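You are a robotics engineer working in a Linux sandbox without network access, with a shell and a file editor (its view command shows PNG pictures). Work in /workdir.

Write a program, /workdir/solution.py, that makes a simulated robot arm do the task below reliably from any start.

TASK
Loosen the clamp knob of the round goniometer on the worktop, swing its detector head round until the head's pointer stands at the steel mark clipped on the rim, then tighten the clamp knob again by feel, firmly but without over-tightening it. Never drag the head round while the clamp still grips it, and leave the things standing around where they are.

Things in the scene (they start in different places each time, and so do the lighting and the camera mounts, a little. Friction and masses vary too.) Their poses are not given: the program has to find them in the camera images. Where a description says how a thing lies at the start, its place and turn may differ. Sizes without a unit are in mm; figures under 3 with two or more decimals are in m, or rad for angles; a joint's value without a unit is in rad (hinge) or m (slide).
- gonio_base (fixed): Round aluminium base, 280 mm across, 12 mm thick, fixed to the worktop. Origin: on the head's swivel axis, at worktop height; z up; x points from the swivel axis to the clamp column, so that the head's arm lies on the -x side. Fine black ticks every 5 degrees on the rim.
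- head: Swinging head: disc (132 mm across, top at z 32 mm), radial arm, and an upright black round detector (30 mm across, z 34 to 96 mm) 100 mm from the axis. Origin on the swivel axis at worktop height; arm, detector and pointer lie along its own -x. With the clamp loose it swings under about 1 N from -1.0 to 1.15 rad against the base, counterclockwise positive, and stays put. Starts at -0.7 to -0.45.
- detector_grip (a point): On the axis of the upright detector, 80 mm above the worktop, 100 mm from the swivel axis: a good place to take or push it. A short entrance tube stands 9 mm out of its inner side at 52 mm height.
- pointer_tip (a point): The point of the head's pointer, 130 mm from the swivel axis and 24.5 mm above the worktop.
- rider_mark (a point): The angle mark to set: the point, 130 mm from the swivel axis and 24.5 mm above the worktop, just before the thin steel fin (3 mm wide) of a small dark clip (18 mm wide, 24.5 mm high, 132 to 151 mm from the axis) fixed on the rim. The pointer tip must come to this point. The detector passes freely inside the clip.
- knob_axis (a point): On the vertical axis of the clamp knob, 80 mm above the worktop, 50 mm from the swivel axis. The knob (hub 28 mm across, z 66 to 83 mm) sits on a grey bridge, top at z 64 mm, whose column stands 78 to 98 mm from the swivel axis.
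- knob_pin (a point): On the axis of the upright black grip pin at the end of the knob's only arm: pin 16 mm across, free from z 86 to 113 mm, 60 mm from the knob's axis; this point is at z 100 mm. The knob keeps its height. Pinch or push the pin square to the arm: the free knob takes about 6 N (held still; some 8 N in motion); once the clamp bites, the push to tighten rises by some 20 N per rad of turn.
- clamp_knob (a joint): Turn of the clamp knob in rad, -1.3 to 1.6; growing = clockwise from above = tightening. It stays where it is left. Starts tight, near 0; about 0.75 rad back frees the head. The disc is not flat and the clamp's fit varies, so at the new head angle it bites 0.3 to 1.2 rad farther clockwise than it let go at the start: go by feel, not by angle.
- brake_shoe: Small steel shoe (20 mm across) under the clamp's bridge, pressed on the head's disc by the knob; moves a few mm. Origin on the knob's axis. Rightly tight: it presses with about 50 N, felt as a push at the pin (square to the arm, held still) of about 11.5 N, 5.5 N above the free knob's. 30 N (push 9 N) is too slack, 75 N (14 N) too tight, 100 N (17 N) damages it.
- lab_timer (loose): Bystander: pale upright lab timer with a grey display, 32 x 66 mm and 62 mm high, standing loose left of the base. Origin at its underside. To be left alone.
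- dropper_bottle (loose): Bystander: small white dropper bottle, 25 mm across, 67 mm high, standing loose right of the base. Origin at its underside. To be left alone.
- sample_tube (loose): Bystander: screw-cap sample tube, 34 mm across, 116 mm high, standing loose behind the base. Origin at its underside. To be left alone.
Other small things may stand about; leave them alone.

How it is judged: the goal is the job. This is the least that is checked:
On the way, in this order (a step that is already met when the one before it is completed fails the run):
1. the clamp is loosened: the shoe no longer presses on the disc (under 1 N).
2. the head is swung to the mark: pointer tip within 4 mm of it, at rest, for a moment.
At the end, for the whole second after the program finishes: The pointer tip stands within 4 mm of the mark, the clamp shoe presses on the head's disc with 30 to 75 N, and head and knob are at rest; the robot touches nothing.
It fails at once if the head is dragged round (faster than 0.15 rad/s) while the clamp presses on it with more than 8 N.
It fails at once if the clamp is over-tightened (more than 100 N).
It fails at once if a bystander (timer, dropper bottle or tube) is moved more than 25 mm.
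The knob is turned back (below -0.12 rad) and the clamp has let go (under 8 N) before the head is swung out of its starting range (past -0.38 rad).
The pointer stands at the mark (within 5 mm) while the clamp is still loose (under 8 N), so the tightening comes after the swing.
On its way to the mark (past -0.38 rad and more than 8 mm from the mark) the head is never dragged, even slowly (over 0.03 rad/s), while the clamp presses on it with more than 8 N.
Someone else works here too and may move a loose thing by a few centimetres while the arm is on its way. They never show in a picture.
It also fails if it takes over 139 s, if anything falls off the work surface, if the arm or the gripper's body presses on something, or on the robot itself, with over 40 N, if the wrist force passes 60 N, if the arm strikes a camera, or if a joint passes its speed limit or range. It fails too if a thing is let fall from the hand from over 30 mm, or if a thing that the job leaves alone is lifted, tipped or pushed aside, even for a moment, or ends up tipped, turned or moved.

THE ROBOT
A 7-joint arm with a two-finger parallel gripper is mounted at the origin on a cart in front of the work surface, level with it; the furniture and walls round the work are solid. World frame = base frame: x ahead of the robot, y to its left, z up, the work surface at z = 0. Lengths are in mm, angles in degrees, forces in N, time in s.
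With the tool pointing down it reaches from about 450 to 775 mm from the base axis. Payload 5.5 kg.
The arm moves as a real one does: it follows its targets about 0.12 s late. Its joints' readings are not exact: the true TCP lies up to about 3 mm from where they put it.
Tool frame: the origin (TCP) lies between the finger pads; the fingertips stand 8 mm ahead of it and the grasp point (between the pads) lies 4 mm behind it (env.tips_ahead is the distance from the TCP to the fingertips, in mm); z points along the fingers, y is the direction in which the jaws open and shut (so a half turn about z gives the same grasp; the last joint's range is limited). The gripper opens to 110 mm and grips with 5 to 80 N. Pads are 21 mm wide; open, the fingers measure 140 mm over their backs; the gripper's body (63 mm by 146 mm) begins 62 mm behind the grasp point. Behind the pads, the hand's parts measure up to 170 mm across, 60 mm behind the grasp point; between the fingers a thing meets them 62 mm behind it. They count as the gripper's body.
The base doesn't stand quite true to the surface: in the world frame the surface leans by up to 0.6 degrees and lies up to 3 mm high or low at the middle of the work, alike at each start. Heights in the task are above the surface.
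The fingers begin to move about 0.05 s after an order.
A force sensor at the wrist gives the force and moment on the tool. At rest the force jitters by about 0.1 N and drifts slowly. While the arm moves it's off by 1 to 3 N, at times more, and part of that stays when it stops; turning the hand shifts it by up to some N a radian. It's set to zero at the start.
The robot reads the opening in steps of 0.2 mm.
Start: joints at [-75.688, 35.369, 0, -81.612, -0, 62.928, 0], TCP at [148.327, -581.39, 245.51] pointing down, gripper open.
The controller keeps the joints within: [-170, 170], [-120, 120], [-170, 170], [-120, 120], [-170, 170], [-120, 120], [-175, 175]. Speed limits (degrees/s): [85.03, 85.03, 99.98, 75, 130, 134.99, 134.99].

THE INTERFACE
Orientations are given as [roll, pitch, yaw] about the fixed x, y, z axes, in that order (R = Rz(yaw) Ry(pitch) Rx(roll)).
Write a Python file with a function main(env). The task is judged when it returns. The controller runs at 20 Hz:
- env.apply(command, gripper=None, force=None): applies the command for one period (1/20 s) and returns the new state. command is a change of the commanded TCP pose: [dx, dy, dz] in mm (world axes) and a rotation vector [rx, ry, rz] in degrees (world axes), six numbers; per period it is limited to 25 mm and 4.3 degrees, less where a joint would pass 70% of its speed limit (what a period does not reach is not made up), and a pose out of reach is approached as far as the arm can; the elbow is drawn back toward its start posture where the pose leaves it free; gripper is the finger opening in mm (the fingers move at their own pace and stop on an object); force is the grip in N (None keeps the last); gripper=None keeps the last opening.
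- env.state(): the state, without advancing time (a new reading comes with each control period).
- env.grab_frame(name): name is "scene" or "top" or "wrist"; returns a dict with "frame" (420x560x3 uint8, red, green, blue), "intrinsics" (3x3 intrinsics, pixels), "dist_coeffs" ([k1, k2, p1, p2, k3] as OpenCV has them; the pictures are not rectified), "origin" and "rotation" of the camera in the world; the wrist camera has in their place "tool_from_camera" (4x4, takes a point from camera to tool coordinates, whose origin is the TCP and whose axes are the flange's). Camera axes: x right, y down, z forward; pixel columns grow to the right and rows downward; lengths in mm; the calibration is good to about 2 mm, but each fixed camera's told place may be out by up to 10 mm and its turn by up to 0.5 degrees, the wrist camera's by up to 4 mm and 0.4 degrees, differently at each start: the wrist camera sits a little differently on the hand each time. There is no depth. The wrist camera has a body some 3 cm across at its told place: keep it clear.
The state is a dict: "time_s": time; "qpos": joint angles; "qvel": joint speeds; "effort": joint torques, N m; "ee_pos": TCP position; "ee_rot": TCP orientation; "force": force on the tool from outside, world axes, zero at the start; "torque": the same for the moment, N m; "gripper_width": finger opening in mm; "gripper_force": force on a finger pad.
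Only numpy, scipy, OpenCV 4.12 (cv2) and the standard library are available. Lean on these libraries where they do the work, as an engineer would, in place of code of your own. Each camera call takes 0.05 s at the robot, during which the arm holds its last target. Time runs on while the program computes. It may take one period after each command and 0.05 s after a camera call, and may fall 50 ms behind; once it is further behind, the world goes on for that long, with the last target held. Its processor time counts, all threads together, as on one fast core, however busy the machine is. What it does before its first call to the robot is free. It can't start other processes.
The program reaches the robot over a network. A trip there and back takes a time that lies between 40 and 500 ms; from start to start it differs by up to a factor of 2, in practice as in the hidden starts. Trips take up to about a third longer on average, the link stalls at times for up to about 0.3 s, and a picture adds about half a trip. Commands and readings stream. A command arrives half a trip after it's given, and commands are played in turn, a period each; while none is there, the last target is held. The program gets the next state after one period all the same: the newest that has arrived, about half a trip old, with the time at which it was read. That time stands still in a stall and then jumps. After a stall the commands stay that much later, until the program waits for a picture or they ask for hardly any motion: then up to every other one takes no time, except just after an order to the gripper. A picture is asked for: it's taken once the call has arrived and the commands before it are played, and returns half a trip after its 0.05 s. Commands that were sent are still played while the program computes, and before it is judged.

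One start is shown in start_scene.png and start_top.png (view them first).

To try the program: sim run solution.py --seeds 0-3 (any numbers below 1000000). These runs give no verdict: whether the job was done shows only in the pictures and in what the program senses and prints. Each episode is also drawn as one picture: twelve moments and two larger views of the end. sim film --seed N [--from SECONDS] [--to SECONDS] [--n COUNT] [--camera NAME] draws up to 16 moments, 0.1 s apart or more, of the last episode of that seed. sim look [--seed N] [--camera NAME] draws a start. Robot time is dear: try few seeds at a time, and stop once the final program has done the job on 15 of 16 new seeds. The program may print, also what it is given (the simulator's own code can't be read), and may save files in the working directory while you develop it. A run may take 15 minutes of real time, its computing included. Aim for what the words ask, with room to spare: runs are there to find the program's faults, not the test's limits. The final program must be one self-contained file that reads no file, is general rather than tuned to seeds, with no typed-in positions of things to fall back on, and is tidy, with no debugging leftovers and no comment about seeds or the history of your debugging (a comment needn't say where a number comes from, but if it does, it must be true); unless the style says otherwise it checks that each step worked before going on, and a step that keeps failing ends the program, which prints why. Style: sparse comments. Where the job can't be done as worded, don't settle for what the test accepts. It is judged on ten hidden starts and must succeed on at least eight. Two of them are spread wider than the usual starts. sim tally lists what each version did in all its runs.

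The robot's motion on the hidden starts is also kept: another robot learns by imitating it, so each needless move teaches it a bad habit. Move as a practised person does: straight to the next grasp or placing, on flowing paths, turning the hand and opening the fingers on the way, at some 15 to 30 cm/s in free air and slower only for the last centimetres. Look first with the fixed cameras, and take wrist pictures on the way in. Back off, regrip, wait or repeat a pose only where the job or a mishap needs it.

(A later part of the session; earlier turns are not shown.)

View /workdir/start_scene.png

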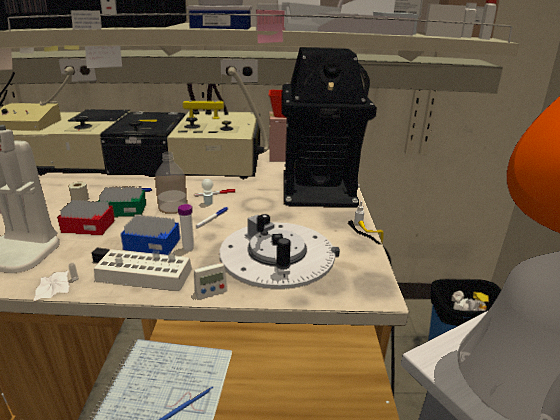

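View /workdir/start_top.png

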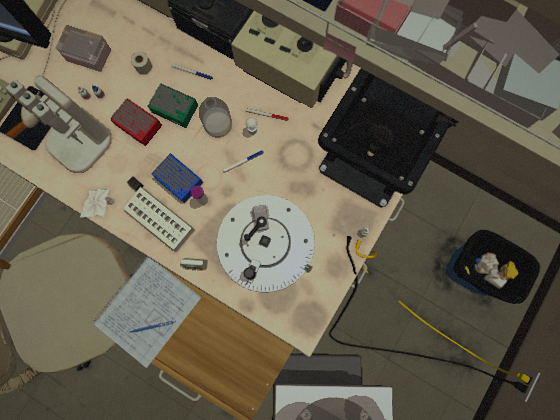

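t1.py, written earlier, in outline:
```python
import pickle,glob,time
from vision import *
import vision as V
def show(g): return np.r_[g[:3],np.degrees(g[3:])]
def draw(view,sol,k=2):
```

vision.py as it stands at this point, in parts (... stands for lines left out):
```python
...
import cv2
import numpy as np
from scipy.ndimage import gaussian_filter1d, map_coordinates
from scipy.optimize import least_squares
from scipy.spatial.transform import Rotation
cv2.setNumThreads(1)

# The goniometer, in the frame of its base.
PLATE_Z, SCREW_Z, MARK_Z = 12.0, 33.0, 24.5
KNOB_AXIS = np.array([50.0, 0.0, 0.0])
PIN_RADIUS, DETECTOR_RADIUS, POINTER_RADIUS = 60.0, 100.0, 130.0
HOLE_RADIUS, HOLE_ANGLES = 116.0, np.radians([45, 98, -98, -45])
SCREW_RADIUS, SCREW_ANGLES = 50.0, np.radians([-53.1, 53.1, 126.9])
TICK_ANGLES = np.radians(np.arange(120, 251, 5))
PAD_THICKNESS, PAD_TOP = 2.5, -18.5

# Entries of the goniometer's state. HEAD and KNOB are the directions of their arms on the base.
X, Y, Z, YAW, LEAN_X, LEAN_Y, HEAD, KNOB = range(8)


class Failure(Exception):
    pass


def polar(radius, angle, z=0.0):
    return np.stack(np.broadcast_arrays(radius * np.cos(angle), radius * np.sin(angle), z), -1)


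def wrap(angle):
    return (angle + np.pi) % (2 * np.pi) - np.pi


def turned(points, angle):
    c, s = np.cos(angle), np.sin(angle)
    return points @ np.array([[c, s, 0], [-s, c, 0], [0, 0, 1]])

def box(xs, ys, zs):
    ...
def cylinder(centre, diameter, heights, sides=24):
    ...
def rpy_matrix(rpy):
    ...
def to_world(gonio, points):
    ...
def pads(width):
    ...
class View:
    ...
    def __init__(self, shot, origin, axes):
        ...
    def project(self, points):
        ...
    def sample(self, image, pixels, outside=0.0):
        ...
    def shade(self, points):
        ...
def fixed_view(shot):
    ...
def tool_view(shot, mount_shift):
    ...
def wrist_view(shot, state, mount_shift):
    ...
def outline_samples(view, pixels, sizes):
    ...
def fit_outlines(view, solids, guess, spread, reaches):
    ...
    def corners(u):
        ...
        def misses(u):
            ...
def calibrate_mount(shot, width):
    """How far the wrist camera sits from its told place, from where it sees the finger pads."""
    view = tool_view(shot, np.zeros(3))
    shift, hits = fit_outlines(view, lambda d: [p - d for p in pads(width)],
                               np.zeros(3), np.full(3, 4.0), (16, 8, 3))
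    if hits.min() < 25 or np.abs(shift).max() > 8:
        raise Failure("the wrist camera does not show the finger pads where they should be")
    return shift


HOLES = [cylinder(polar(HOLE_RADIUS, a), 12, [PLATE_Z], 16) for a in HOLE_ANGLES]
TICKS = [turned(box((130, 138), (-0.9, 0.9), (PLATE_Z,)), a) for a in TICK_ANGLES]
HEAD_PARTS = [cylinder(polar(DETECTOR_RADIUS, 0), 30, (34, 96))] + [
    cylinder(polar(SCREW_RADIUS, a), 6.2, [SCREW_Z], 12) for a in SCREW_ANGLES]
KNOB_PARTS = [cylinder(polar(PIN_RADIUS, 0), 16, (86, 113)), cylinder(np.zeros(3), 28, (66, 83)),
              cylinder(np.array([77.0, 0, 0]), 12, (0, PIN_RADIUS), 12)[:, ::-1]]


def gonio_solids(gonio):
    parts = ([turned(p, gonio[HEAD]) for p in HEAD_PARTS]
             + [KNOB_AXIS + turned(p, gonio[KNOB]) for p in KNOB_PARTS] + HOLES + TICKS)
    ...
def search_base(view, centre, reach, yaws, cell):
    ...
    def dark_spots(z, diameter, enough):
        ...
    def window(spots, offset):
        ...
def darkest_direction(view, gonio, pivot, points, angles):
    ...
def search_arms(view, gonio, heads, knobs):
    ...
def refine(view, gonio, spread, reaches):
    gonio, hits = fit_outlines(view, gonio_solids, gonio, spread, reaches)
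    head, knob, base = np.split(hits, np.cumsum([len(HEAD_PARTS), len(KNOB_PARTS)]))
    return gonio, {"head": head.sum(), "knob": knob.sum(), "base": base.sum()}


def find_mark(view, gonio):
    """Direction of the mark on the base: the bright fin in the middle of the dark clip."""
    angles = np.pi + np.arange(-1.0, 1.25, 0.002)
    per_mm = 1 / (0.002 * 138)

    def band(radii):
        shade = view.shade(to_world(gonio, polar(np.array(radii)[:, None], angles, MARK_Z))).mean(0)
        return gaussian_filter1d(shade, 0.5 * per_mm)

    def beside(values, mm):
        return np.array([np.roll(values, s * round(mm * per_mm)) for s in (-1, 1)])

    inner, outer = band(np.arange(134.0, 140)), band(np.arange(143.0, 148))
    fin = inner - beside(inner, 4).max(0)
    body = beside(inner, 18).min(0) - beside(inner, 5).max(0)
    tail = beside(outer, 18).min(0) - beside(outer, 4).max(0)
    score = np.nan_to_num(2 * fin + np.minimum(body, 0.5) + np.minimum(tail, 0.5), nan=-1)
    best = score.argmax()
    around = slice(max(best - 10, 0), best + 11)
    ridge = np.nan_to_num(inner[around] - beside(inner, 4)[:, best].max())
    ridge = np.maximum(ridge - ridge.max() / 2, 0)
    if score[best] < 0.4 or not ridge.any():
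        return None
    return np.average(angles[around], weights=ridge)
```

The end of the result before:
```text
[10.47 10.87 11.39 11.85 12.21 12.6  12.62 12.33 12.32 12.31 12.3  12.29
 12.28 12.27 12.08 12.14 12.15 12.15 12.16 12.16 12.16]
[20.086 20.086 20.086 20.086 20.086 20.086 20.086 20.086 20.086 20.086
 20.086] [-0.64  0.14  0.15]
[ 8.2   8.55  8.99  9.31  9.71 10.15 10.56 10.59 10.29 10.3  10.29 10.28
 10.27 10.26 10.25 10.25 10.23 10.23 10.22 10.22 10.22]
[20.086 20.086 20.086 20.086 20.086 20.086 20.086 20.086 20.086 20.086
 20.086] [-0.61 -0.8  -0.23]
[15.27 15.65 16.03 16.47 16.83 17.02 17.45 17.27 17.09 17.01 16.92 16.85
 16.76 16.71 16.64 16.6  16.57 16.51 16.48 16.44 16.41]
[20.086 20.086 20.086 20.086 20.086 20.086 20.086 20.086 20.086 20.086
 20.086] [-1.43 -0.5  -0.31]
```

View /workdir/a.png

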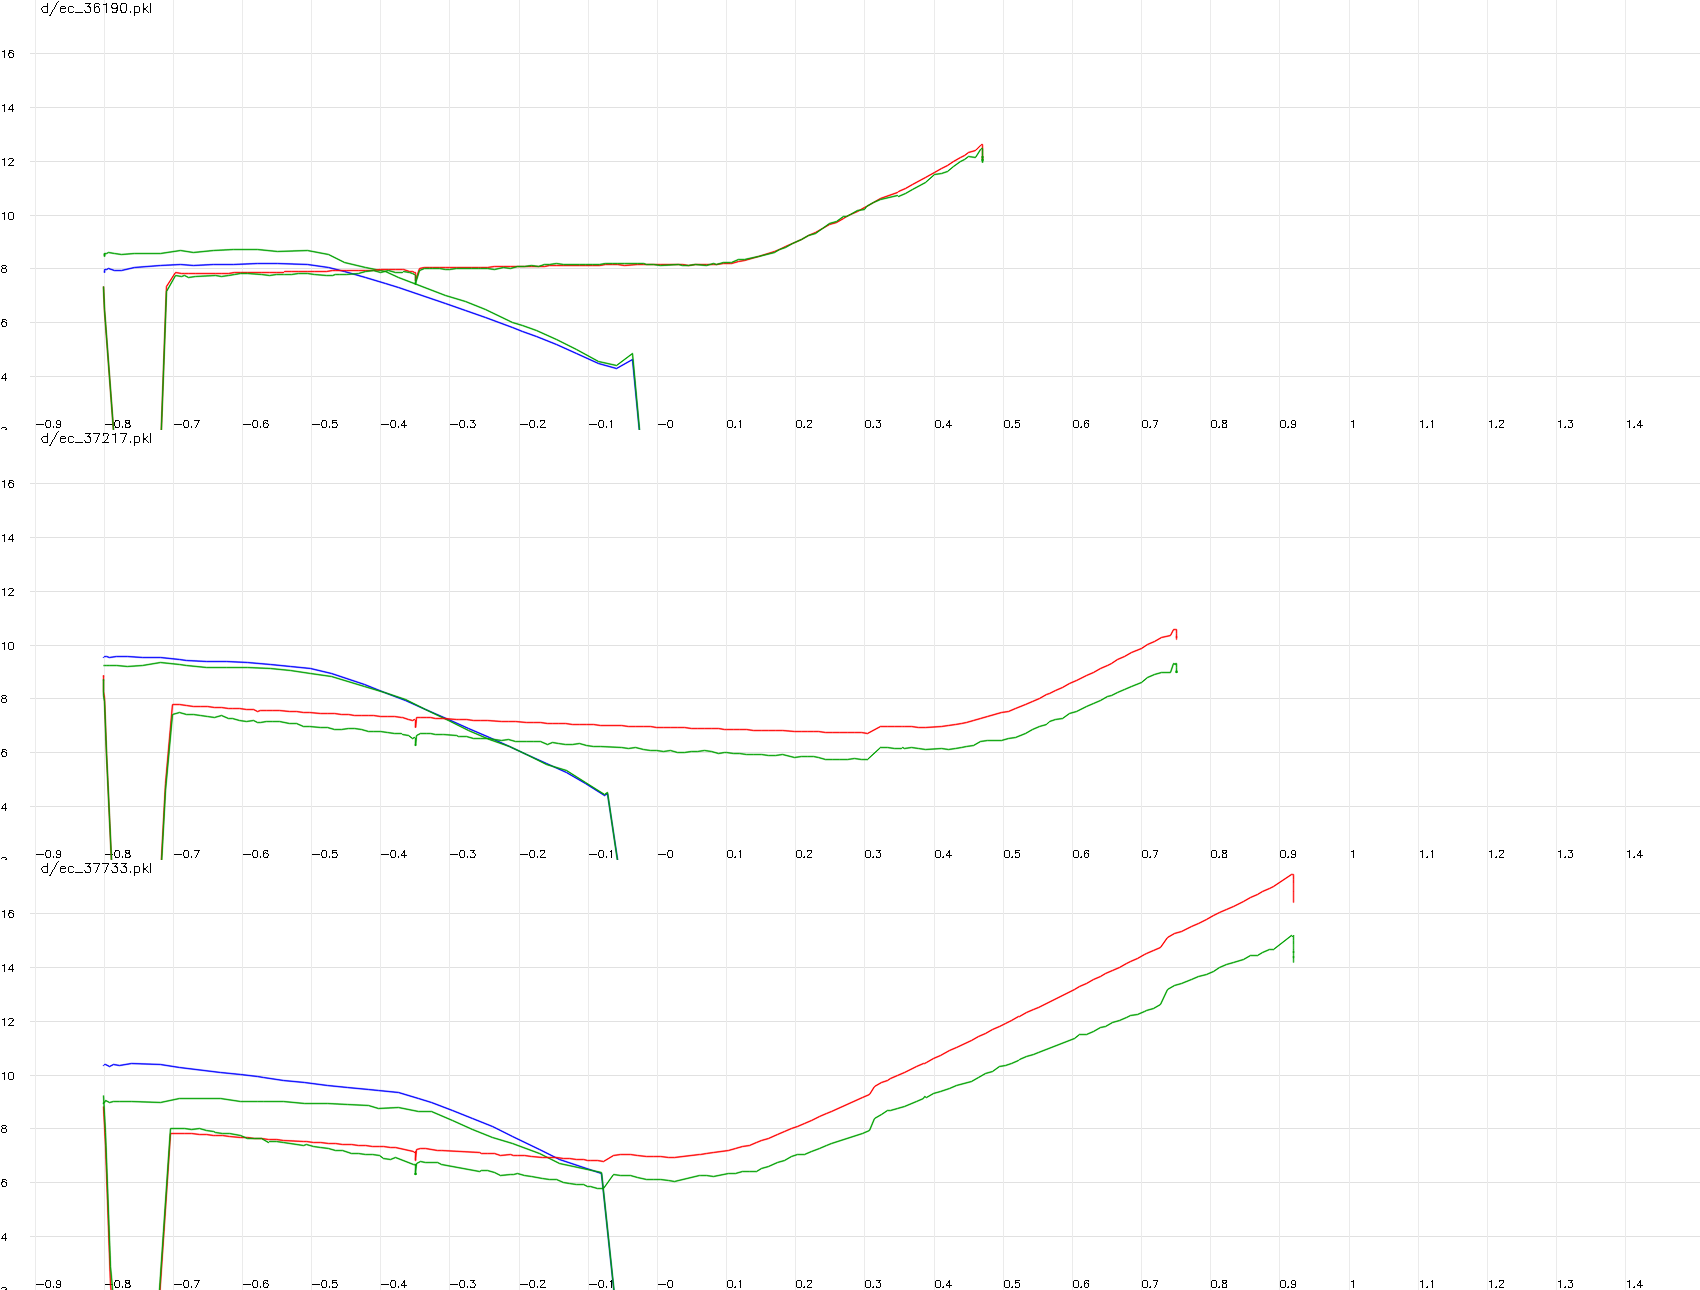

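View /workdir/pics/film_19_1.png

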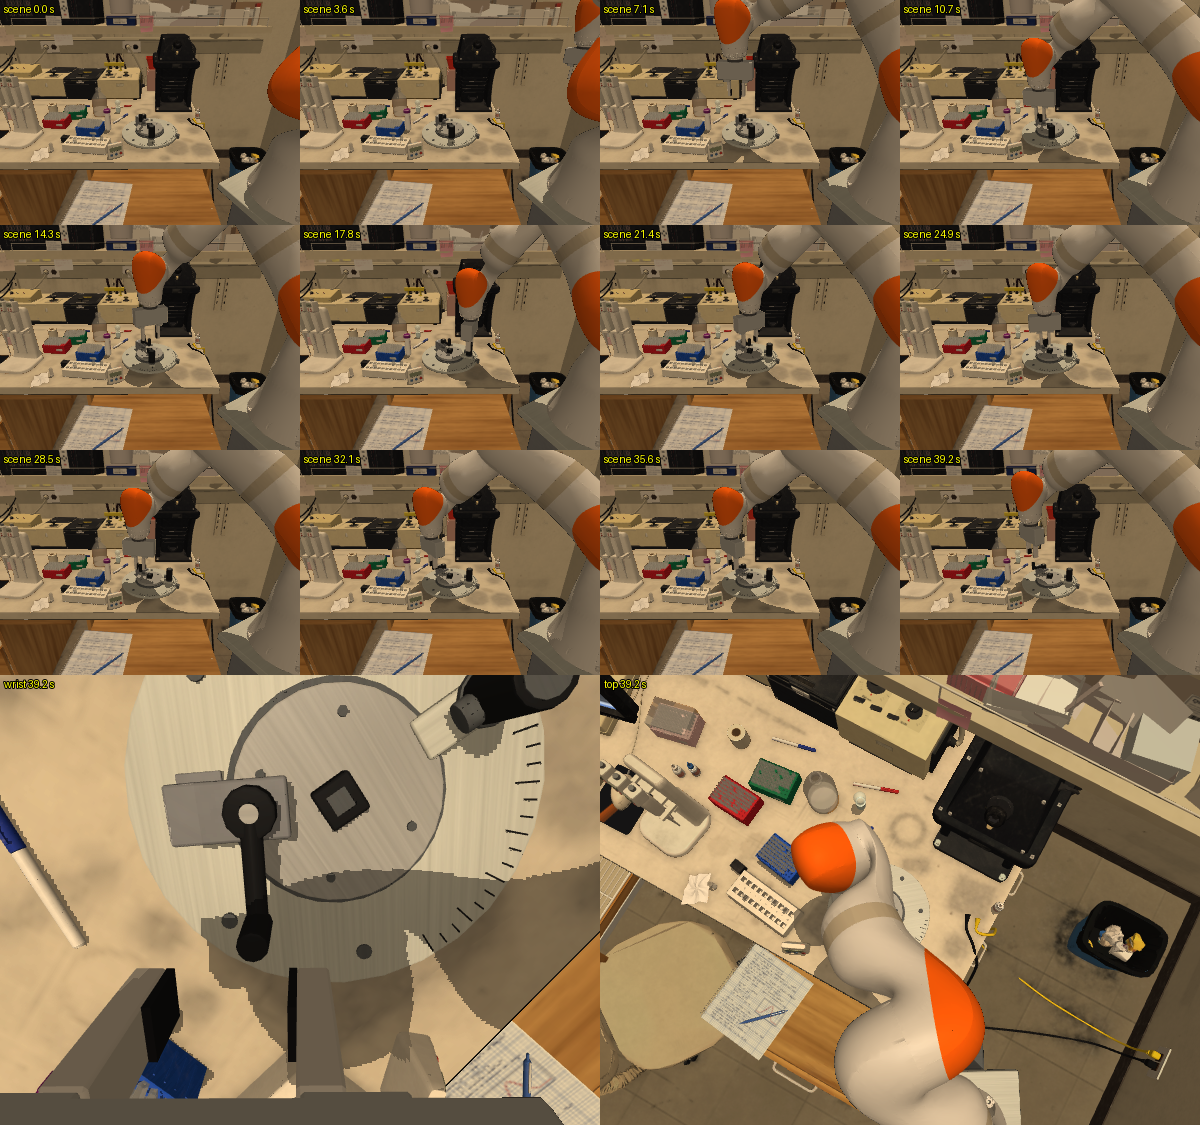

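```bash
cd /workdir; sed -i 's/np.radians(\[-53.1, 53.1, 126.9\])/np.radians([53.1, 126.9, -126.9, -53.1])/' vision.py; cat > t3.py <<'E'
from t1 import *
G=[np.r_[572,203,-1,np.radians([9.55,0,0,146,129.2])],np.r_[592.7,161.3,-1,np.radians([-16.6,0,0,153,133])]]
SP=np.array([5,5,4,.05,.01,.01,.1,.1])
for p,g in zip(sorted(glob.glob('d/q_*.pkl')),G):
    o=pickle.load(open(p,'rb')); m=calibrate_mount(o['w'][0][0],o['w'][0][1]['gripper_width'])
    for i in (1,2,3,4,5):
        v=wrist_view(*o['w'][i][:2],m); r,h=refine(v,g,SP,(6,3,2)); print(show(r),list(map(int,h.values())))
ims=[]
for p in sorted(glob.glob('d/ec_*.pkl')):
    o=pickle.load(open(p,'rb')); W=o['w']; m=calibrate_mount(W[1][1],W[1][2]['gripper_width']); g=o['g']; print(p)
    for i in (2,3,4):
        s=W[i][2]; v=wrist_view(W[i][1],s,m); g0=g.copy(); yaw=np.radians(s['ee_rot'][2])%(2*np.pi)
        if i==2: mark=find_mark(v,g)
        if i>2: g0[HEAD]=mark; g0[KNOB]+=.8
        if i==4: g0[KNOB]=yaw-g[YAW]; g0=search_arms(v,g0,np.full(3,mark),g0[KNOB]+np.arange(-.1,.4,.01))
        r,h=refine(v,g0,SP,(6,3,2)); print(show(r),list(map(int,h.values())),'hand',np.degrees(yaw-r[YAW]).round(1),'mark',np.degrees(mark).round(2))
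        ims.append(draw(v,gonio_solids(r),1.1))
cv2.imwrite('a.png',np.vstack([np.hstack(ims[i:i+3]) for i in(0,3,6)]))
E
python3 t3.py
```

View /workdir/a.png

```text
[571.39 204.25   1.01   9.67   0.7   -0.29 146.43 127.58] [31, 100, 156]
[571.33 202.66   0.71   9.63   0.76  -0.33 145.34 127.45] [38, 102, 157]
[571.23 202.24   1.82   9.62   0.7   -0.54 146.39 127.38] [27, 85, 225]
[570.86 202.05   1.42   9.64   0.51  -0.24 145.99 127.79] [43, 130, 173]
[571.48 200.92   3.4    9.52   0.15  -0.44 145.9  127.32] [75, 91, 149]
[593.18 163.67  -0.   -16.44   1.06  -0.25 152.95 132.64] [78, 122, 155]
[593.11 161.83   0.41 -16.47   0.98  -0.03 153.1  133.11] [78, 110, 151]
[592.72 161.27   1.24 -16.44   0.67  -0.26 153.11 132.7 ] [53, 133, 195]
[591.89 161.19   0.97 -16.54   1.11  -0.02 152.89 132.53] [47, 155, 215]
[592.63 160.82   1.33 -16.54   1.09  -0.43 152.93 132.71] [99, 29, 200]
d/ec_36190.pkl
[571.22 129.53  -0.58 -15.88   0.36   0.14 147.03 129.3 ] [85, 115, 157] hand 129.4 mark 188.52
[572.66 128.12   0.85 -15.92   0.22  -0.32 187.76 172.51] [64, 68, 190] hand 189.4 mark 188.52
[572.29 130.27   0.07 -15.66   0.78  -0.05 188.02 105.3 ] [77, 150, 122] hand 102.2 mark 188.52
d/ec_37217.pkl
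[570.82 202.27  -0.36   9.61   0.75  -0.16 145.52 128.43] [85, 117, 136] hand 129.9 mark 210.99
[571.66 200.38   0.92   9.37   0.55  -0.08 210.46 170.91] [56, 54, 146] hand 212.1 mark 210.99
[571.38 201.99   0.48   9.84   1.02  -0.34 210.27  87.85] [62, 165, 145] hand 85.3 mark 210.99
d/ec_37733.pkl
[592.85 161.67  -0.37 -16.52   0.79  -0.1  152.7  133.03] [92, 113, 151] hand 136.0 mark 180.1
[592.25 160.25   0.96 -16.58   0.81  -0.39 179.36 174.77] [61, 77, 214] hand 181.0 mark 180.1
[593.31 160.58  -0.56 -16.16   0.84  -0.81 178.81  87.62] [78, 158, 128] hand 80.0 mark 180.1
```

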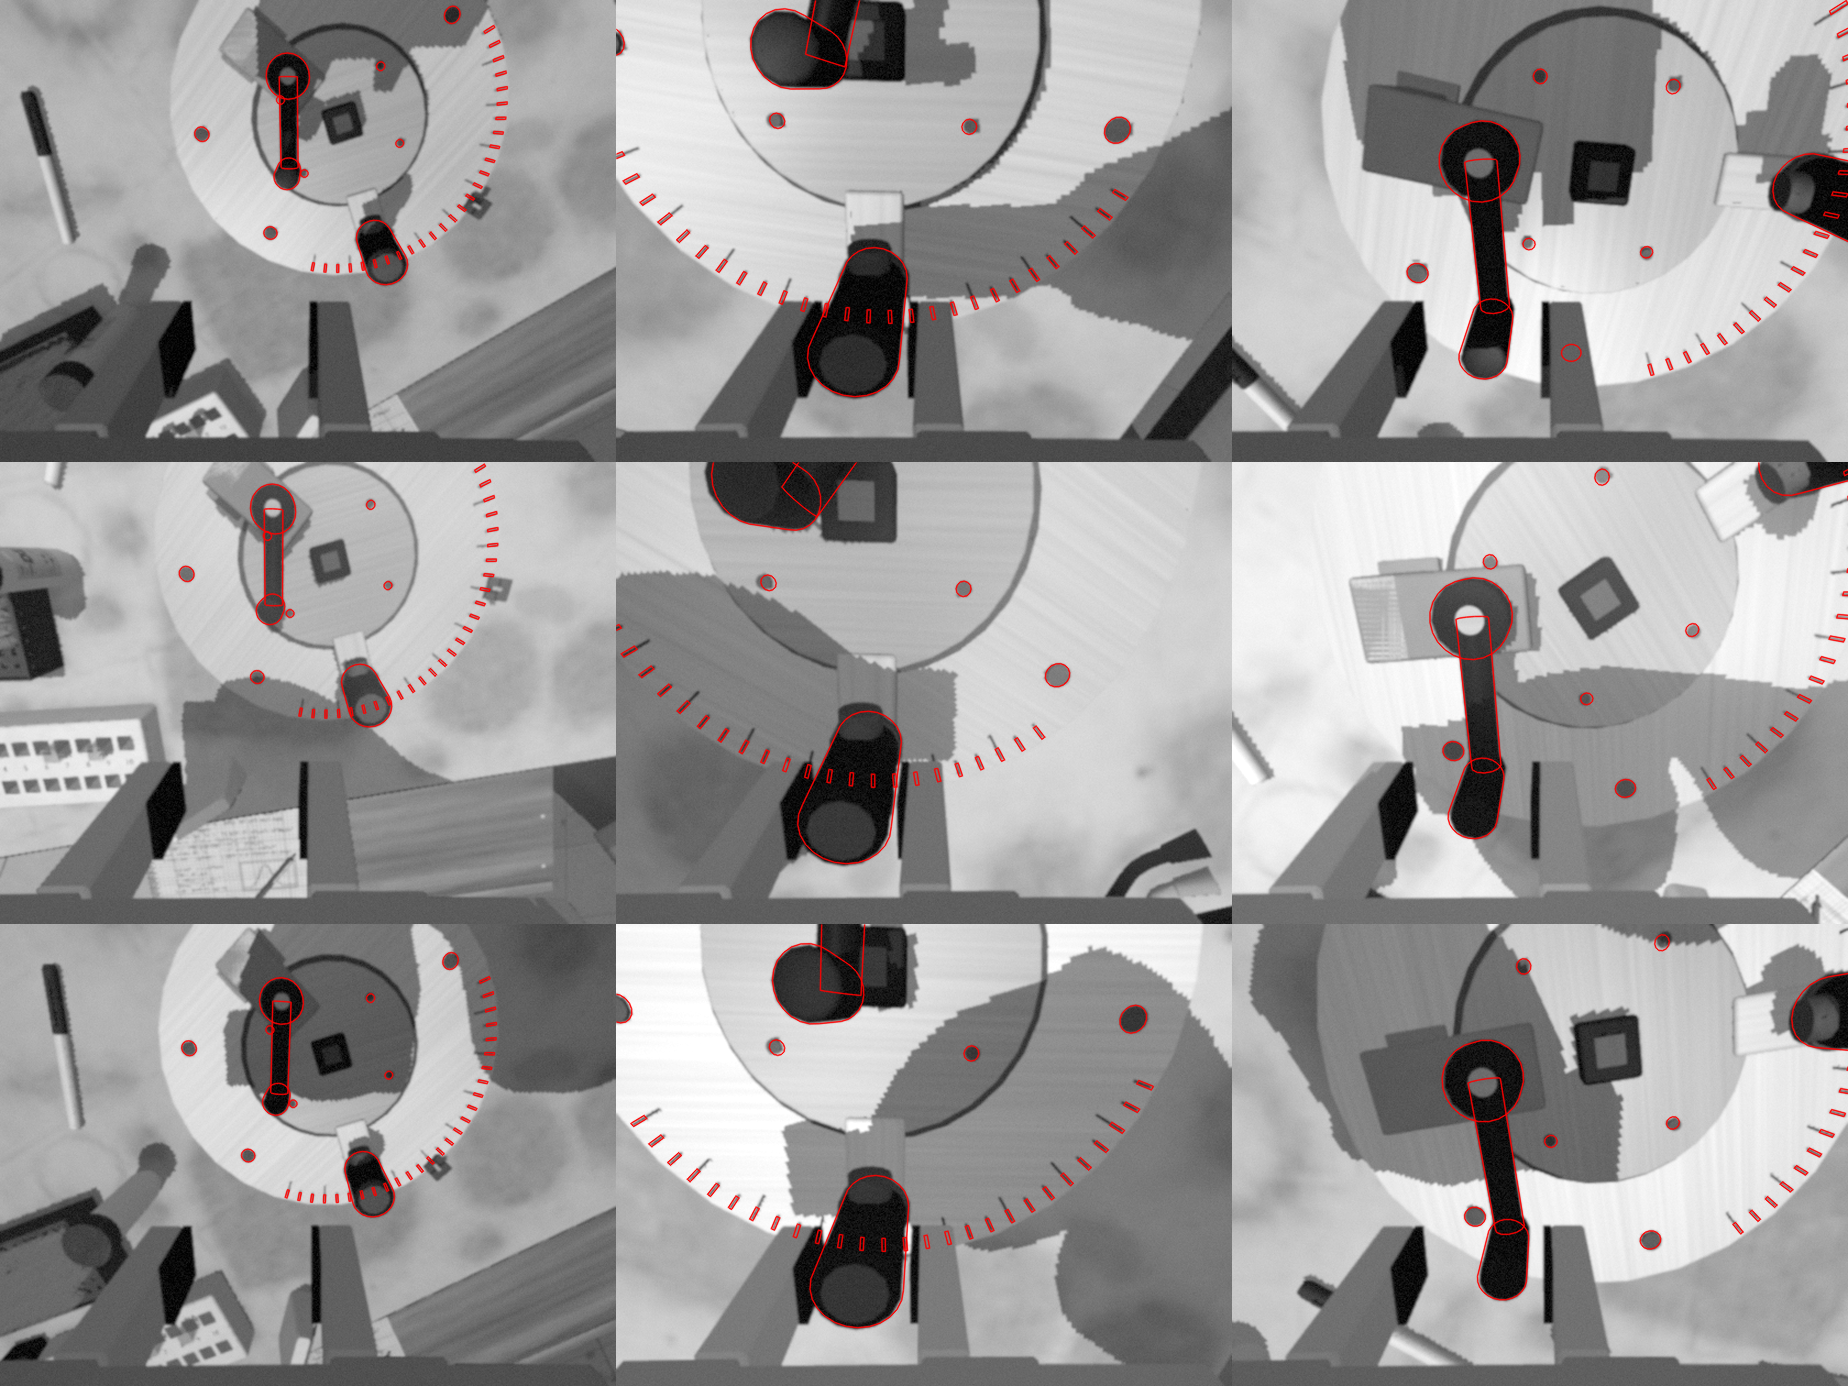

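```bash
cd /workdir; python3 - <<'E'
s=open('vision.py').read()
s=s.replace('''# Entries of the goniometer's state.''','''PIN_DIAMETER = 16.0

# The hand holds pin and detector loosely: one pad pushes, and nothing is pinched or twisted.
PIN_Z, DETECTOR_Z, HOP_Z, LOOK_Z = 102.0, 83.0, 150.0, 240.0
OPEN, PIN_GAP, DETECTOR_GAP, GRIP = 50.0, 20.0, 33.0, 50.0
PIN_LAG, DETECTOR_LAG = 0.05, 0.025

PERIOD = 0.05
ACCELERATION, TURN_RATE, LANDING_SPEED = 600.0, 1.3, 70.0
LAST_JOINT_LIMIT = 171.0

LOOSEN_TURN, KNOB_TURN_LIMIT = 0.8, 1.55
# Push at the pin above the free knob's, in N, and its assumed growth in N per rad.
TIGHT_RISE, TIGHT_BAND, BITE_SLOPE = 5.3, (4.0, 7.0), 15.0
POINTER_TOLERANCE = 1.5

# Entries of the goniometer's state.''')
s=s.replace("PAD_THICKNESS, PAD_TOP = 2.5, -18.5\n\nPIN_DIAMETER = 16.0\n","PIN_DIAMETER = 16.0\nPAD_THICKNESS, PAD_TOP = 2.5, -18.5\n")
s=s.replace("polar(PIN_RADIUS, 0), 16, (86","polar(PIN_RADIUS, 0), PIN_DIAMETER, (86").replace("0), 30, (34, 96))","0), 29.6, (34, 96))")
s=s.replace("    best = score.argmax()\n","    score[np.abs(angles - gonio[HEAD]) < 0.2] = -1\n    best = score.argmax()\n")
s=s.replace('''def wrap(angle):
    return (angle + np.pi) % (2 * np.pi) - np.pi
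''','''def wrap(angle, middle=0.0):
    return (angle - middle + np.pi) % (2 * np.pi) - np.pi + middle
''')
s=s.replace("head.sum(), \"knob\": knob.sum(), \"base\": base.sum()}","head.sum(), \"knob\": knob.sum(), \"base\": base.sum()}")
s+='''

def hand_pose(state):
    return np.r_[state["ee_pos"], np.radians(state["ee_rot"][2]) % (2 * np.pi)]


class Arm:
    """Streams hand poses to the robot and keeps the readings that come back."""

    def __init__(self, env):
        self.env, self.readings = env, [env.state()]
        self.target = hand_pose(self.state)

    @property
    def state(self):
        return self.readings[-1]

    def step(self, target, opening=None):
        change = target - self.target
        self.target = target
        state = self.env.apply([*change[:3], 0, 0, np.degrees(change[3])], gripper=opening,
                               force=None if opening is None else GRIP)
        if state["time_s"] > self.state["time_s"]:
            self.readings.append(state)

    def hold(self, seconds, opening=None):
        for _ in range(round(seconds / PERIOD)):
            self.step(self.target, opening)

    def follow(self, path, speed, opening=None, landing=0.0):
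        """Run along a dense path from rest to rest, slowly over its last `landing` mm."""
        gaps = np.linalg.norm(np.diff(path, axis=0) * [1, 1, 1, speed / TURN_RATE], axis=1)
        along = np.r_[0, np.cumsum(gaps + 1e-9)]
        left = along[-1] - along
        limit = np.minimum(speed, np.sqrt(2 * ACCELERATION * np.minimum(along, left)))
        if landing:
            limit = np.minimum(limit, np.sqrt(LANDING_SPEED ** 2
                                              + 2 * ACCELERATION * np.maximum(left - landing, 0)))
        times = np.r_[0, np.cumsum(2 * gaps / (limit[1:] + limit[:-1]))]
        ticks = np.interp(np.arange(-2, times[-1] / PERIOD + 4) * PERIOD, times, along)
        for s in np.convolve(ticks, np.ones(4) / 4, "valid"):
            self.step(np.array([np.interp(s, along, p) for p in path.T]), opening)
            opening = None

    def picture(self, mount_shift):
        self.hold(0.2)
        shot = self.env.grab_frame("wrist")
        self.readings.append(self.env.state())
        if np.linalg.norm(self.state["ee_pos"] - self.target[:3]) > 4:
            self.target = hand_pose(self.state)
        return wrist_view(shot, self.state, mount_shift)


def bezier(*controls):
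    u = np.linspace(0, 1, 300)[:, None, None]
    points = np.array(controls, float)[None]
    while points.shape[1] > 1:
        points = (1 - u) * points[:, :-1] + u * points[:, 1:]
    return points[:, 0]


def at_height(pose, z):
    return np.r_[pose[:2], z, pose[3]]


class Job:
    def __init__(self, env):
        self.env, self.arm = env, Arm(env)
        self.gonio = self.mark = self.mount_shift = self.knob_start = None

    def pin_pose(self, angle):
        point = to_world(self.gonio, KNOB_AXIS + polar(PIN_RADIUS, angle, PIN_Z))
        return np.r_[point, self.gonio[YAW] + angle]

    def detector_pose(self, angle):
        point = to_world(self.gonio, polar(DETECTOR_RADIUS, angle, DETECTOR_Z))
        return np.r_[point, self.gonio[YAW] + angle]

    def turn(self, pose_at, start, end, speed):
        path = np.array([pose_at(a) for a in np.linspace(start, end, 60)])
        self.arm.follow(path + np.linspace(1, 0, 60)[:, None] * (self.arm.target - path[0]), speed)

    def hop(self, pose):
        start = self.arm.target
        path = bezier(start, at_height(start, HOP_Z), at_height(pose, HOP_Z), at_height(pose, HOP_Z - 15), pose)
        self.arm.follow(path, 200, OPEN, landing=12)

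    def withdraw(self):
        if self.arm.target[2] < HOP_Z:
            self.arm.follow(bezier(self.arm.target, at_height(self.arm.target, HOP_Z)), 150, OPEN)

    def survey(self):
        top = fixed_view(self.env.grab_frame("top"))
        middle = top.origin - top.axes[:, 2] * top.origin[2] / top.axes[2, 2]
        gonio, score = search_base(top, middle, 360, np.radians(np.arange(-180, 180, 2)), 3)
        if score < 3.2:
            raise Failure("the top camera does not show the goniometer")
        self.gonio = search_arms(top, gonio, np.pi + np.arange(-1.0, 1.15, 0.02), np.arange(0.5, 3.6, 0.02))
        self.mount_shift = calibrate_mount(self.env.grab_frame("wrist"), self.arm.state["gripper_width"])

    def look_pose(self, setback):
        pose = at_height(self.pin_pose(self.gonio[KNOB]), LOOK_Z)
        return pose + np.r_[polar(setback, pose[3]), 0]

    def approach(self):
        """Sweep round the robot's base to above the knob, and measure everything from there."""
        start, look = self.arm.target, self.look_pose(35)
        bend = (start + look) / 2
        bend[:2] *= np.hypot(*start[:2]) / np.hypot(*bend[:2])
        self.arm.follow(bezier(start, at_height(bend, LOOK_Z + 30), look), 290, OPEN)
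        if not self.measure():
            self.arm.follow(bezier(self.arm.target, self.look_pose(65) + [0, 0, 20, 0.3]), 150)
            if not self.measure():
                raise Failure("the wrist camera cannot make out the base, knob, head and mark")
        self.knob_start = self.gonio[KNOB]
        pin = self.pin_pose(self.knob_start)
        path = bezier(self.arm.target, at_height(pin, PIN_Z + 80), at_height(pin, PIN_Z + 45), pin)
        self.arm.follow(path, 220, landing=15)

    def measure(self):
        view, rough = self.arm.picture(self.mount_shift), self.gonio
        gonio, _ = search_base(view, rough, 40, rough[YAW] + np.radians(np.arange(-8, 9)), 1.5)
        near = np.arange(-0.15, 0.15, 0.01)
        gonio = search_arms(view, gonio, rough[HEAD] + near, rough[KNOB] + near)
        gonio, hits = refine(view, gonio, np.array([5, 5, 4, 0.05, 0.01, 0.01, 0.1, 0.1]), (6, 3, 2))
        if hits["base"] < 70 or hits["knob"] < 50 or hits["head"] < 25:
            return False
        self.gonio, self.mark = gonio, find_mark(view, gonio)
        return self.mark is not None

    def knob_feel(self, state, side):
        """The knob's angle and the push square to its arm, while pushed toward `side` (+1 is loosening)."""
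        pose = hand_pose(state)
        x, y = pose[:2] - to_world(self.gonio, KNOB_AXIS + [0, 0, PIN_Z])[:2]
        angle = wrap(np.arctan2(y, x) - self.gonio[YAW], self.knob_start) - side * PIN_LAG
        skew = pose[3] - self.gonio[YAW] - angle
        # The pad reading is half a one-sided push and, unlike the wrist sensor, does not drift.
        # Friction along the pad also turns the knob, so its share is taken from the wrist.
        normal, friction = 2 * state["gripper_force"], state["force"] @ polar(1, pose[3])
        lever = side * np.sin(skew) + PIN_DIAMETER / 2 / PIN_RADIUS
        return angle, normal * np.cos(skew) - friction * lever

    def knob_trace(self, since, side):
        pushing = [s for s in self.arm.readings[since:]
                   if s["gripper_force"] > 1 and s["gripper_width"] < PIN_GAP + 0.5]
        return np.array([self.knob_feel(s, side) for s in pushing]).reshape(-1, 2).T

    def turn_back(self, amount):
        self.turn(self.pin_pose, self.gonio[KNOB], self.gonio[KNOB] + amount + PIN_LAG, 70)
        self.gonio[KNOB] += amount

    def loosen(self):
        """Turn the knob back and go to the detector. The push levels off once the shoe has let go."""
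        for retry, amount in enumerate((LOOSEN_TURN, 0.2, 0.2)):
            if retry:
                self.hop(self.pin_pose(self.gonio[KNOB]))
            self.arm.hold(0.15, PIN_GAP)
            if not retry:
                since = len(self.arm.readings)
            self.turn_back(amount)
            self.hop(self.detector_pose(self.gonio[HEAD]))
            angles, pushes = self.knob_trace(since, 1)
            if len(angles) < 5 or angles.max() < self.gonio[KNOB] - 0.3:
                raise Failure("the knob's pin was not felt while loosening")
            order = angles.argsort()
            before, last = np.interp(angles.max() - np.array([0.2, 0.01]), angles[order], pushes[order])
            if last - before < 1.2:
                return
        raise Failure("the clamp does not let go")

    def sight_head(self):
        """The head's direction as the wrist camera sees it against the base."""
        view = self.arm.picture(self.mount_shift)
        spread = np.array([2, 2, 2, 0.01, 0.005, 0.005, 0.05, 0.05])
        for reaches in ((6, 3, 2), (14, 6, 3, 2)):
            gonio, hits = refine(view, self.gonio, spread, reaches)
            if hits["base"] >= 50 and hits["head"] >= 25:
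                return gonio[HEAD]
        raise Failure("the wrist camera cannot make out the head")

    def swing(self):
        self.arm.hold(0.15, DETECTOR_GAP)
        hand, side = self.gonio[HEAD], 0
        for _ in range(5):
            remaining, since = self.mark - self.gonio[HEAD], len(self.arm.readings)
            goal = hand + remaining + (np.sign(remaining) - side) * DETECTOR_LAG
            self.turn(self.detector_pose, hand, goal, 160)
            hand, side = goal, np.sign(remaining)
            self.gonio[HEAD] = self.mark
            self.gonio[HEAD] = self.sight_head()
            if np.median([2 * s["gripper_force"] for s in self.arm.readings[since:]]) > 4:
                raise Failure("the head does not swing freely")
            miss = POINTER_RADIUS * (self.gonio[HEAD] - self.mark)
            print(f"pointer {miss:+.1f} mm from the mark")
            if abs(miss) < POINTER_TOLERANCE:
                return
        raise Failure("the pointer does not settle at the mark")

    def bite(self, since):
        """The knob's last known angle, and how far the push there has risen above the free knob's."""
        angles, pushes = self.knob_trace(since, -1)
        angle = self.knob_feel(self.arm.state, -1)[0]
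        if len(angles) < 4:
            if angle < self.gonio[KNOB] - 0.5:
                raise Failure("the knob's pin was not felt while tightening")
            return angle, 0.0
        newest_free = min(angle + 0.5, max(angles[0] - 0.2, angle))
        free = pushes[angles >= newest_free][-15:]
        return angle, np.median(pushes[-3:]) - np.median(free if len(free) else pushes)

    def turn_until_tight(self):
        """Readings come late, so the hand leads them by no more turn than the clamp could still take."""
        since, hand, rate, settled = len(self.arm.readings), self.gonio[KNOB], 0.0, 0
        deadline = self.arm.state["time_s"] + 25
        while settled < 3:
            angle, rise = self.bite(since)
            ahead = hand - (angle - PIN_LAG - (TIGHT_RISE - rise) / BITE_SLOPE)
            rate = np.clip(min(ahead / 0.2, 0.6, rate + 0.15), 0, None)
            hand -= rate * PERIOD
            if hand < self.knob_start - KNOB_TURN_LIMIT or self.arm.state["time_s"] > deadline:
                raise Failure("the clamp does not bite")
            pose = self.pin_pose(hand)
            spare = np.radians(LAST_JOINT_LIMIT - self.arm.state["qpos"][6])
            pose[3] = min(max(pose[3], hand_pose(self.arm.state)[3] - spare), self.arm.target[3])
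            self.arm.step(pose)
            settled = settled + 1 if rise > TIGHT_RISE - 0.6 and angle - PIN_LAG - hand < 0.04 else 0
        self.gonio[KNOB] = hand + PIN_LAG
        return rise

    def tighten(self):
        self.hop(self.pin_pose(self.gonio[KNOB]))
        self.arm.hold(0.15, PIN_GAP)
        for _ in range(2):
            rise = self.turn_until_tight()
            print(f"push at the pin {rise:.1f} N above the free knob's")
            if TIGHT_BAND[0] < rise < TIGHT_BAND[1]:
                return
            self.turn_back(0.9)
        raise Failure("the clamp cannot be set to the right tightness")

    def run(self):
        self.survey()
        self.approach()
        self.loosen()
        self.swing()
        self.tighten()
        self.withdraw()
        miss = POINTER_RADIUS * (self.sight_head() - self.mark)
        if abs(miss) > 4:
            raise Failure(f"the clamped head stands {miss:+.1f} mm from the mark")
        print(f"done: clamped with the pointer {miss:+.1f} mm from the mark")


def main(env):
    job = Job(env)
    try:
        job.run()
    except Failure as failure:
        print(f"stopped: {failure}")
        job.withdraw()
'''
open('solution.py','w').write(s)
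E
cat > wrap.py <<'E'

import pickle
def main(env):
    L=[]; out={'log':L,'w':[],'ev':[]}
    class E:
        state=staticmethod(env.state)
        def apply(s,*a,**k):
            st=env.apply(*a,**k); L.append((job.arm.target.copy(),st)); return st
        def grab_frame(s,n):
            f=env.grab_frame(n); out['w'].append((n,f,env.state())); return f
    e=E(); job=Job(e)
    for n in 'approach loosen swing tighten withdraw turn_until_tight hop'.split():
        def w(*a,f=getattr(job,n),n=n):
            out['ev'].append((n,len(L)))
            if n=='loosen': out['g']=job.gonio.copy()
            return f(*a)
        setattr(job,n,w)
    try: job.run()
    except Failure as f: print('STOP',f); job.withdraw()
    print('t',env.state()['time_s'],'g',np.r_[job.gonio[:3],np.degrees(job.gonio[3:])].round(1),'mark',np.degrees(job.mark).round(1),'q7max',max(s['qpos'][6] for _,s in L).round())
    out.update(mark=job.mark,m=job.mount_shift,gend=job.gonio)
    if CHECK:
        a=job.arm; p=job.detector_pose(job.mark); yaw=p[3]-1.45
        cam=to_world(job.gonio,polar(175,job.mark))
        q=np.r_[cam[:2]+turned(np.array([82,-24,0]),yaw)[:2],135,yaw]
        a.follow(bezier(a.target,at_height(a.target,200),at_height(q,200),q),200,100); a.picture(job.mount_shift)
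    pickle.dump(out,open('d/%s_%d.pkl'%(TAG,out['w'][0][1]['origin'][0]*100),'wb'))
E
cat > clr.py <<'E'
from solution import *
import solution
J=Job.__new__(Job); J.gonio=np.zeros(8)
class A:
    def follow(s,p,*a,**k): s.path=p
J.arm=A()
def clear(path,c,r,top):
    best=1e9
    for p in path:
        d=turned(np.r_[c[:2]-p[:2],0],-p[3]); dx=max(abs(d[0])-11,0); y=abs(d[1]); dy=max(25-y,y-41,0)
        best=min(best,np.hypot(max(np.hypot(dx,dy)-r,0),max(p[2]-8-top,0)))
    return best
for k in (2.9,3.2,3.5):
  for h in (2.35,2.7,3.1,3.7,4.25):
    pin,det=J.pin_pose(k),J.detector_pose(h); r=[]
    for a,b in((J.pin_pose(k+.05),det),(J.detector_pose(h+.025),pin)):
        J.arm.target=a; J.hop(b); r+=[clear(J.arm.path,pin,8,113),clear(J.arm.path,det,15,96),J.arm.path[:,2].max()]
    print(k,h,np.round(r,1))
E
python3 clr.py; (cat solution.py wrap.py; echo "TAG='r';CHECK=1") > x.py; sim run x.py --seeds 0-3; python3 plot.py d/r_*
```

View /workdir/a.png

```text
2.9 2.35 [ 14.   10.  139.9  16.3   7.5 139.1]
2.9 2.7 [ 14.   10.  139.9  16.9   7.5 139.1]
2.9 3.1 [ 12.    9.9 139.9  16.4   7.5 139.1]
2.9 3.7 [  7.1   9.9 139.9  14.7   7.5 139.1]
2.9 4.25 [  4.7   9.9 139.9  13.3   7.5 139.1]
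3.2 2.35 [ 10.9   9.9 139.9  15.1   6.9 139.1]
3.2 2.7 [ 14.    9.9 139.9  16.    7.1 139.1]
3.2 3.1 [ 14.   10.  139.9  16.8   7.3 139.1]
3.2 3.7 [ 10.9  10.  139.9  16.    7.5 139.1]
3.2 4.25 [  7.   10.  139.9  14.7   7.5 139.1]
3.5 2.35 [  7.9   9.9 139.9  13.5   6.4 139.1]
3.5 2.7 [  9.7   9.9 139.9  14.6   6.4 139.1]
3.5 3.1 [ 13.2   9.9 139.9  15.8   6.5 139.1]
3.5 3.7 [ 14.    9.9 139.9  16.9   6.9 139.1]
3.5 4.25 [ 10.4  10.  139.9  15.9   7.5 139.1]
seed 0: ran (22.98 s, 0.35 s of it while the program computed)
  peaks (forces smoothed over 0.04 s; joint_speed as a share of its limit): {'wrist_N': 15.19, 'joint_speed': 0.43}
  printed:
    pointer -0.3 mm from the mark
    push at the pin 4.9 N above the free knob's
    done: clamped with the pointer -0.3 mm from the mark
    t 18.9333 g [ 5.928e+02  1.617e+02 -4.000e-01 -1.650e+01  9.000e-01 -1.000e-01
      1.800e+02  1.095e+02] mark 180.1 q7max 105.0
seed 1: ran (28.05 s, 0.35 s of it while the program computed)
  peaks (forces smoothed over 0.04 s; joint_speed as a share of its limit): {'wrist_N': 15.07, 'joint_speed': 0.49}
  printed:
    pointer +0.4 mm from the mark
    push at the pin 5.1 N above the free knob's
    done: clamped with the pointer -0.6 mm from the mark
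    t 23.3917 g [ 5.708e+02  2.020e+02 -0.000e+00  9.600e+00  6.000e-01 -2.000e-01
      2.112e+02  8.360e+01] mark 211.0 q7max 110.0
seed 2: ran (22.62 s, 0.36 s of it while the program computed)
  peaks (forces smoothed over 0.04 s; joint_speed as a share of its limit): {'wrist_N': 18.19, 'joint_speed': 0.43}
  printed:
    pointer +0.4 mm from the mark
    push at the pin 5.2 N above the free knob's
    done: clamped with the pointer +0.2 mm from the mark
    t 18.675 g [ 5.712e+02  1.296e+02 -5.000e-01 -1.590e+01  4.000e-01  1.000e-01
      1.887e+02  1.022e+02] mark 188.5 q7max 109.0
seed 3: ran (27.57 s, 0.31 s of it while the program computed)
  peaks (forces smoothed over 0.04 s; joint_speed as a share of its limit): {'wrist_N': 15.87, 'joint_speed': 0.49}
  printed:
    pointer +0.1 mm from the mark
    push at the pin 5.1 N above the free knob's
    done: clamped with the pointer -0.8 mm from the mark
    t 22.9833 g [ 5.655e+02  1.877e+02 -4.000e-01  3.500e+00  8.000e-01 -0.000e+00
      2.097e+02  8.700e+01] mark 209.7 q7max 111.0
seed 0 drawn, picture: /workdir/pics/film_23_0.png
seed 1 drawn, picture: /workdir/pics/film_23_1.png
seed 2 drawn, picture: /workdir/pics/film_23_2.png
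seed 3 drawn, picture: /workdir/pics/film_23_3.png
4 run
```

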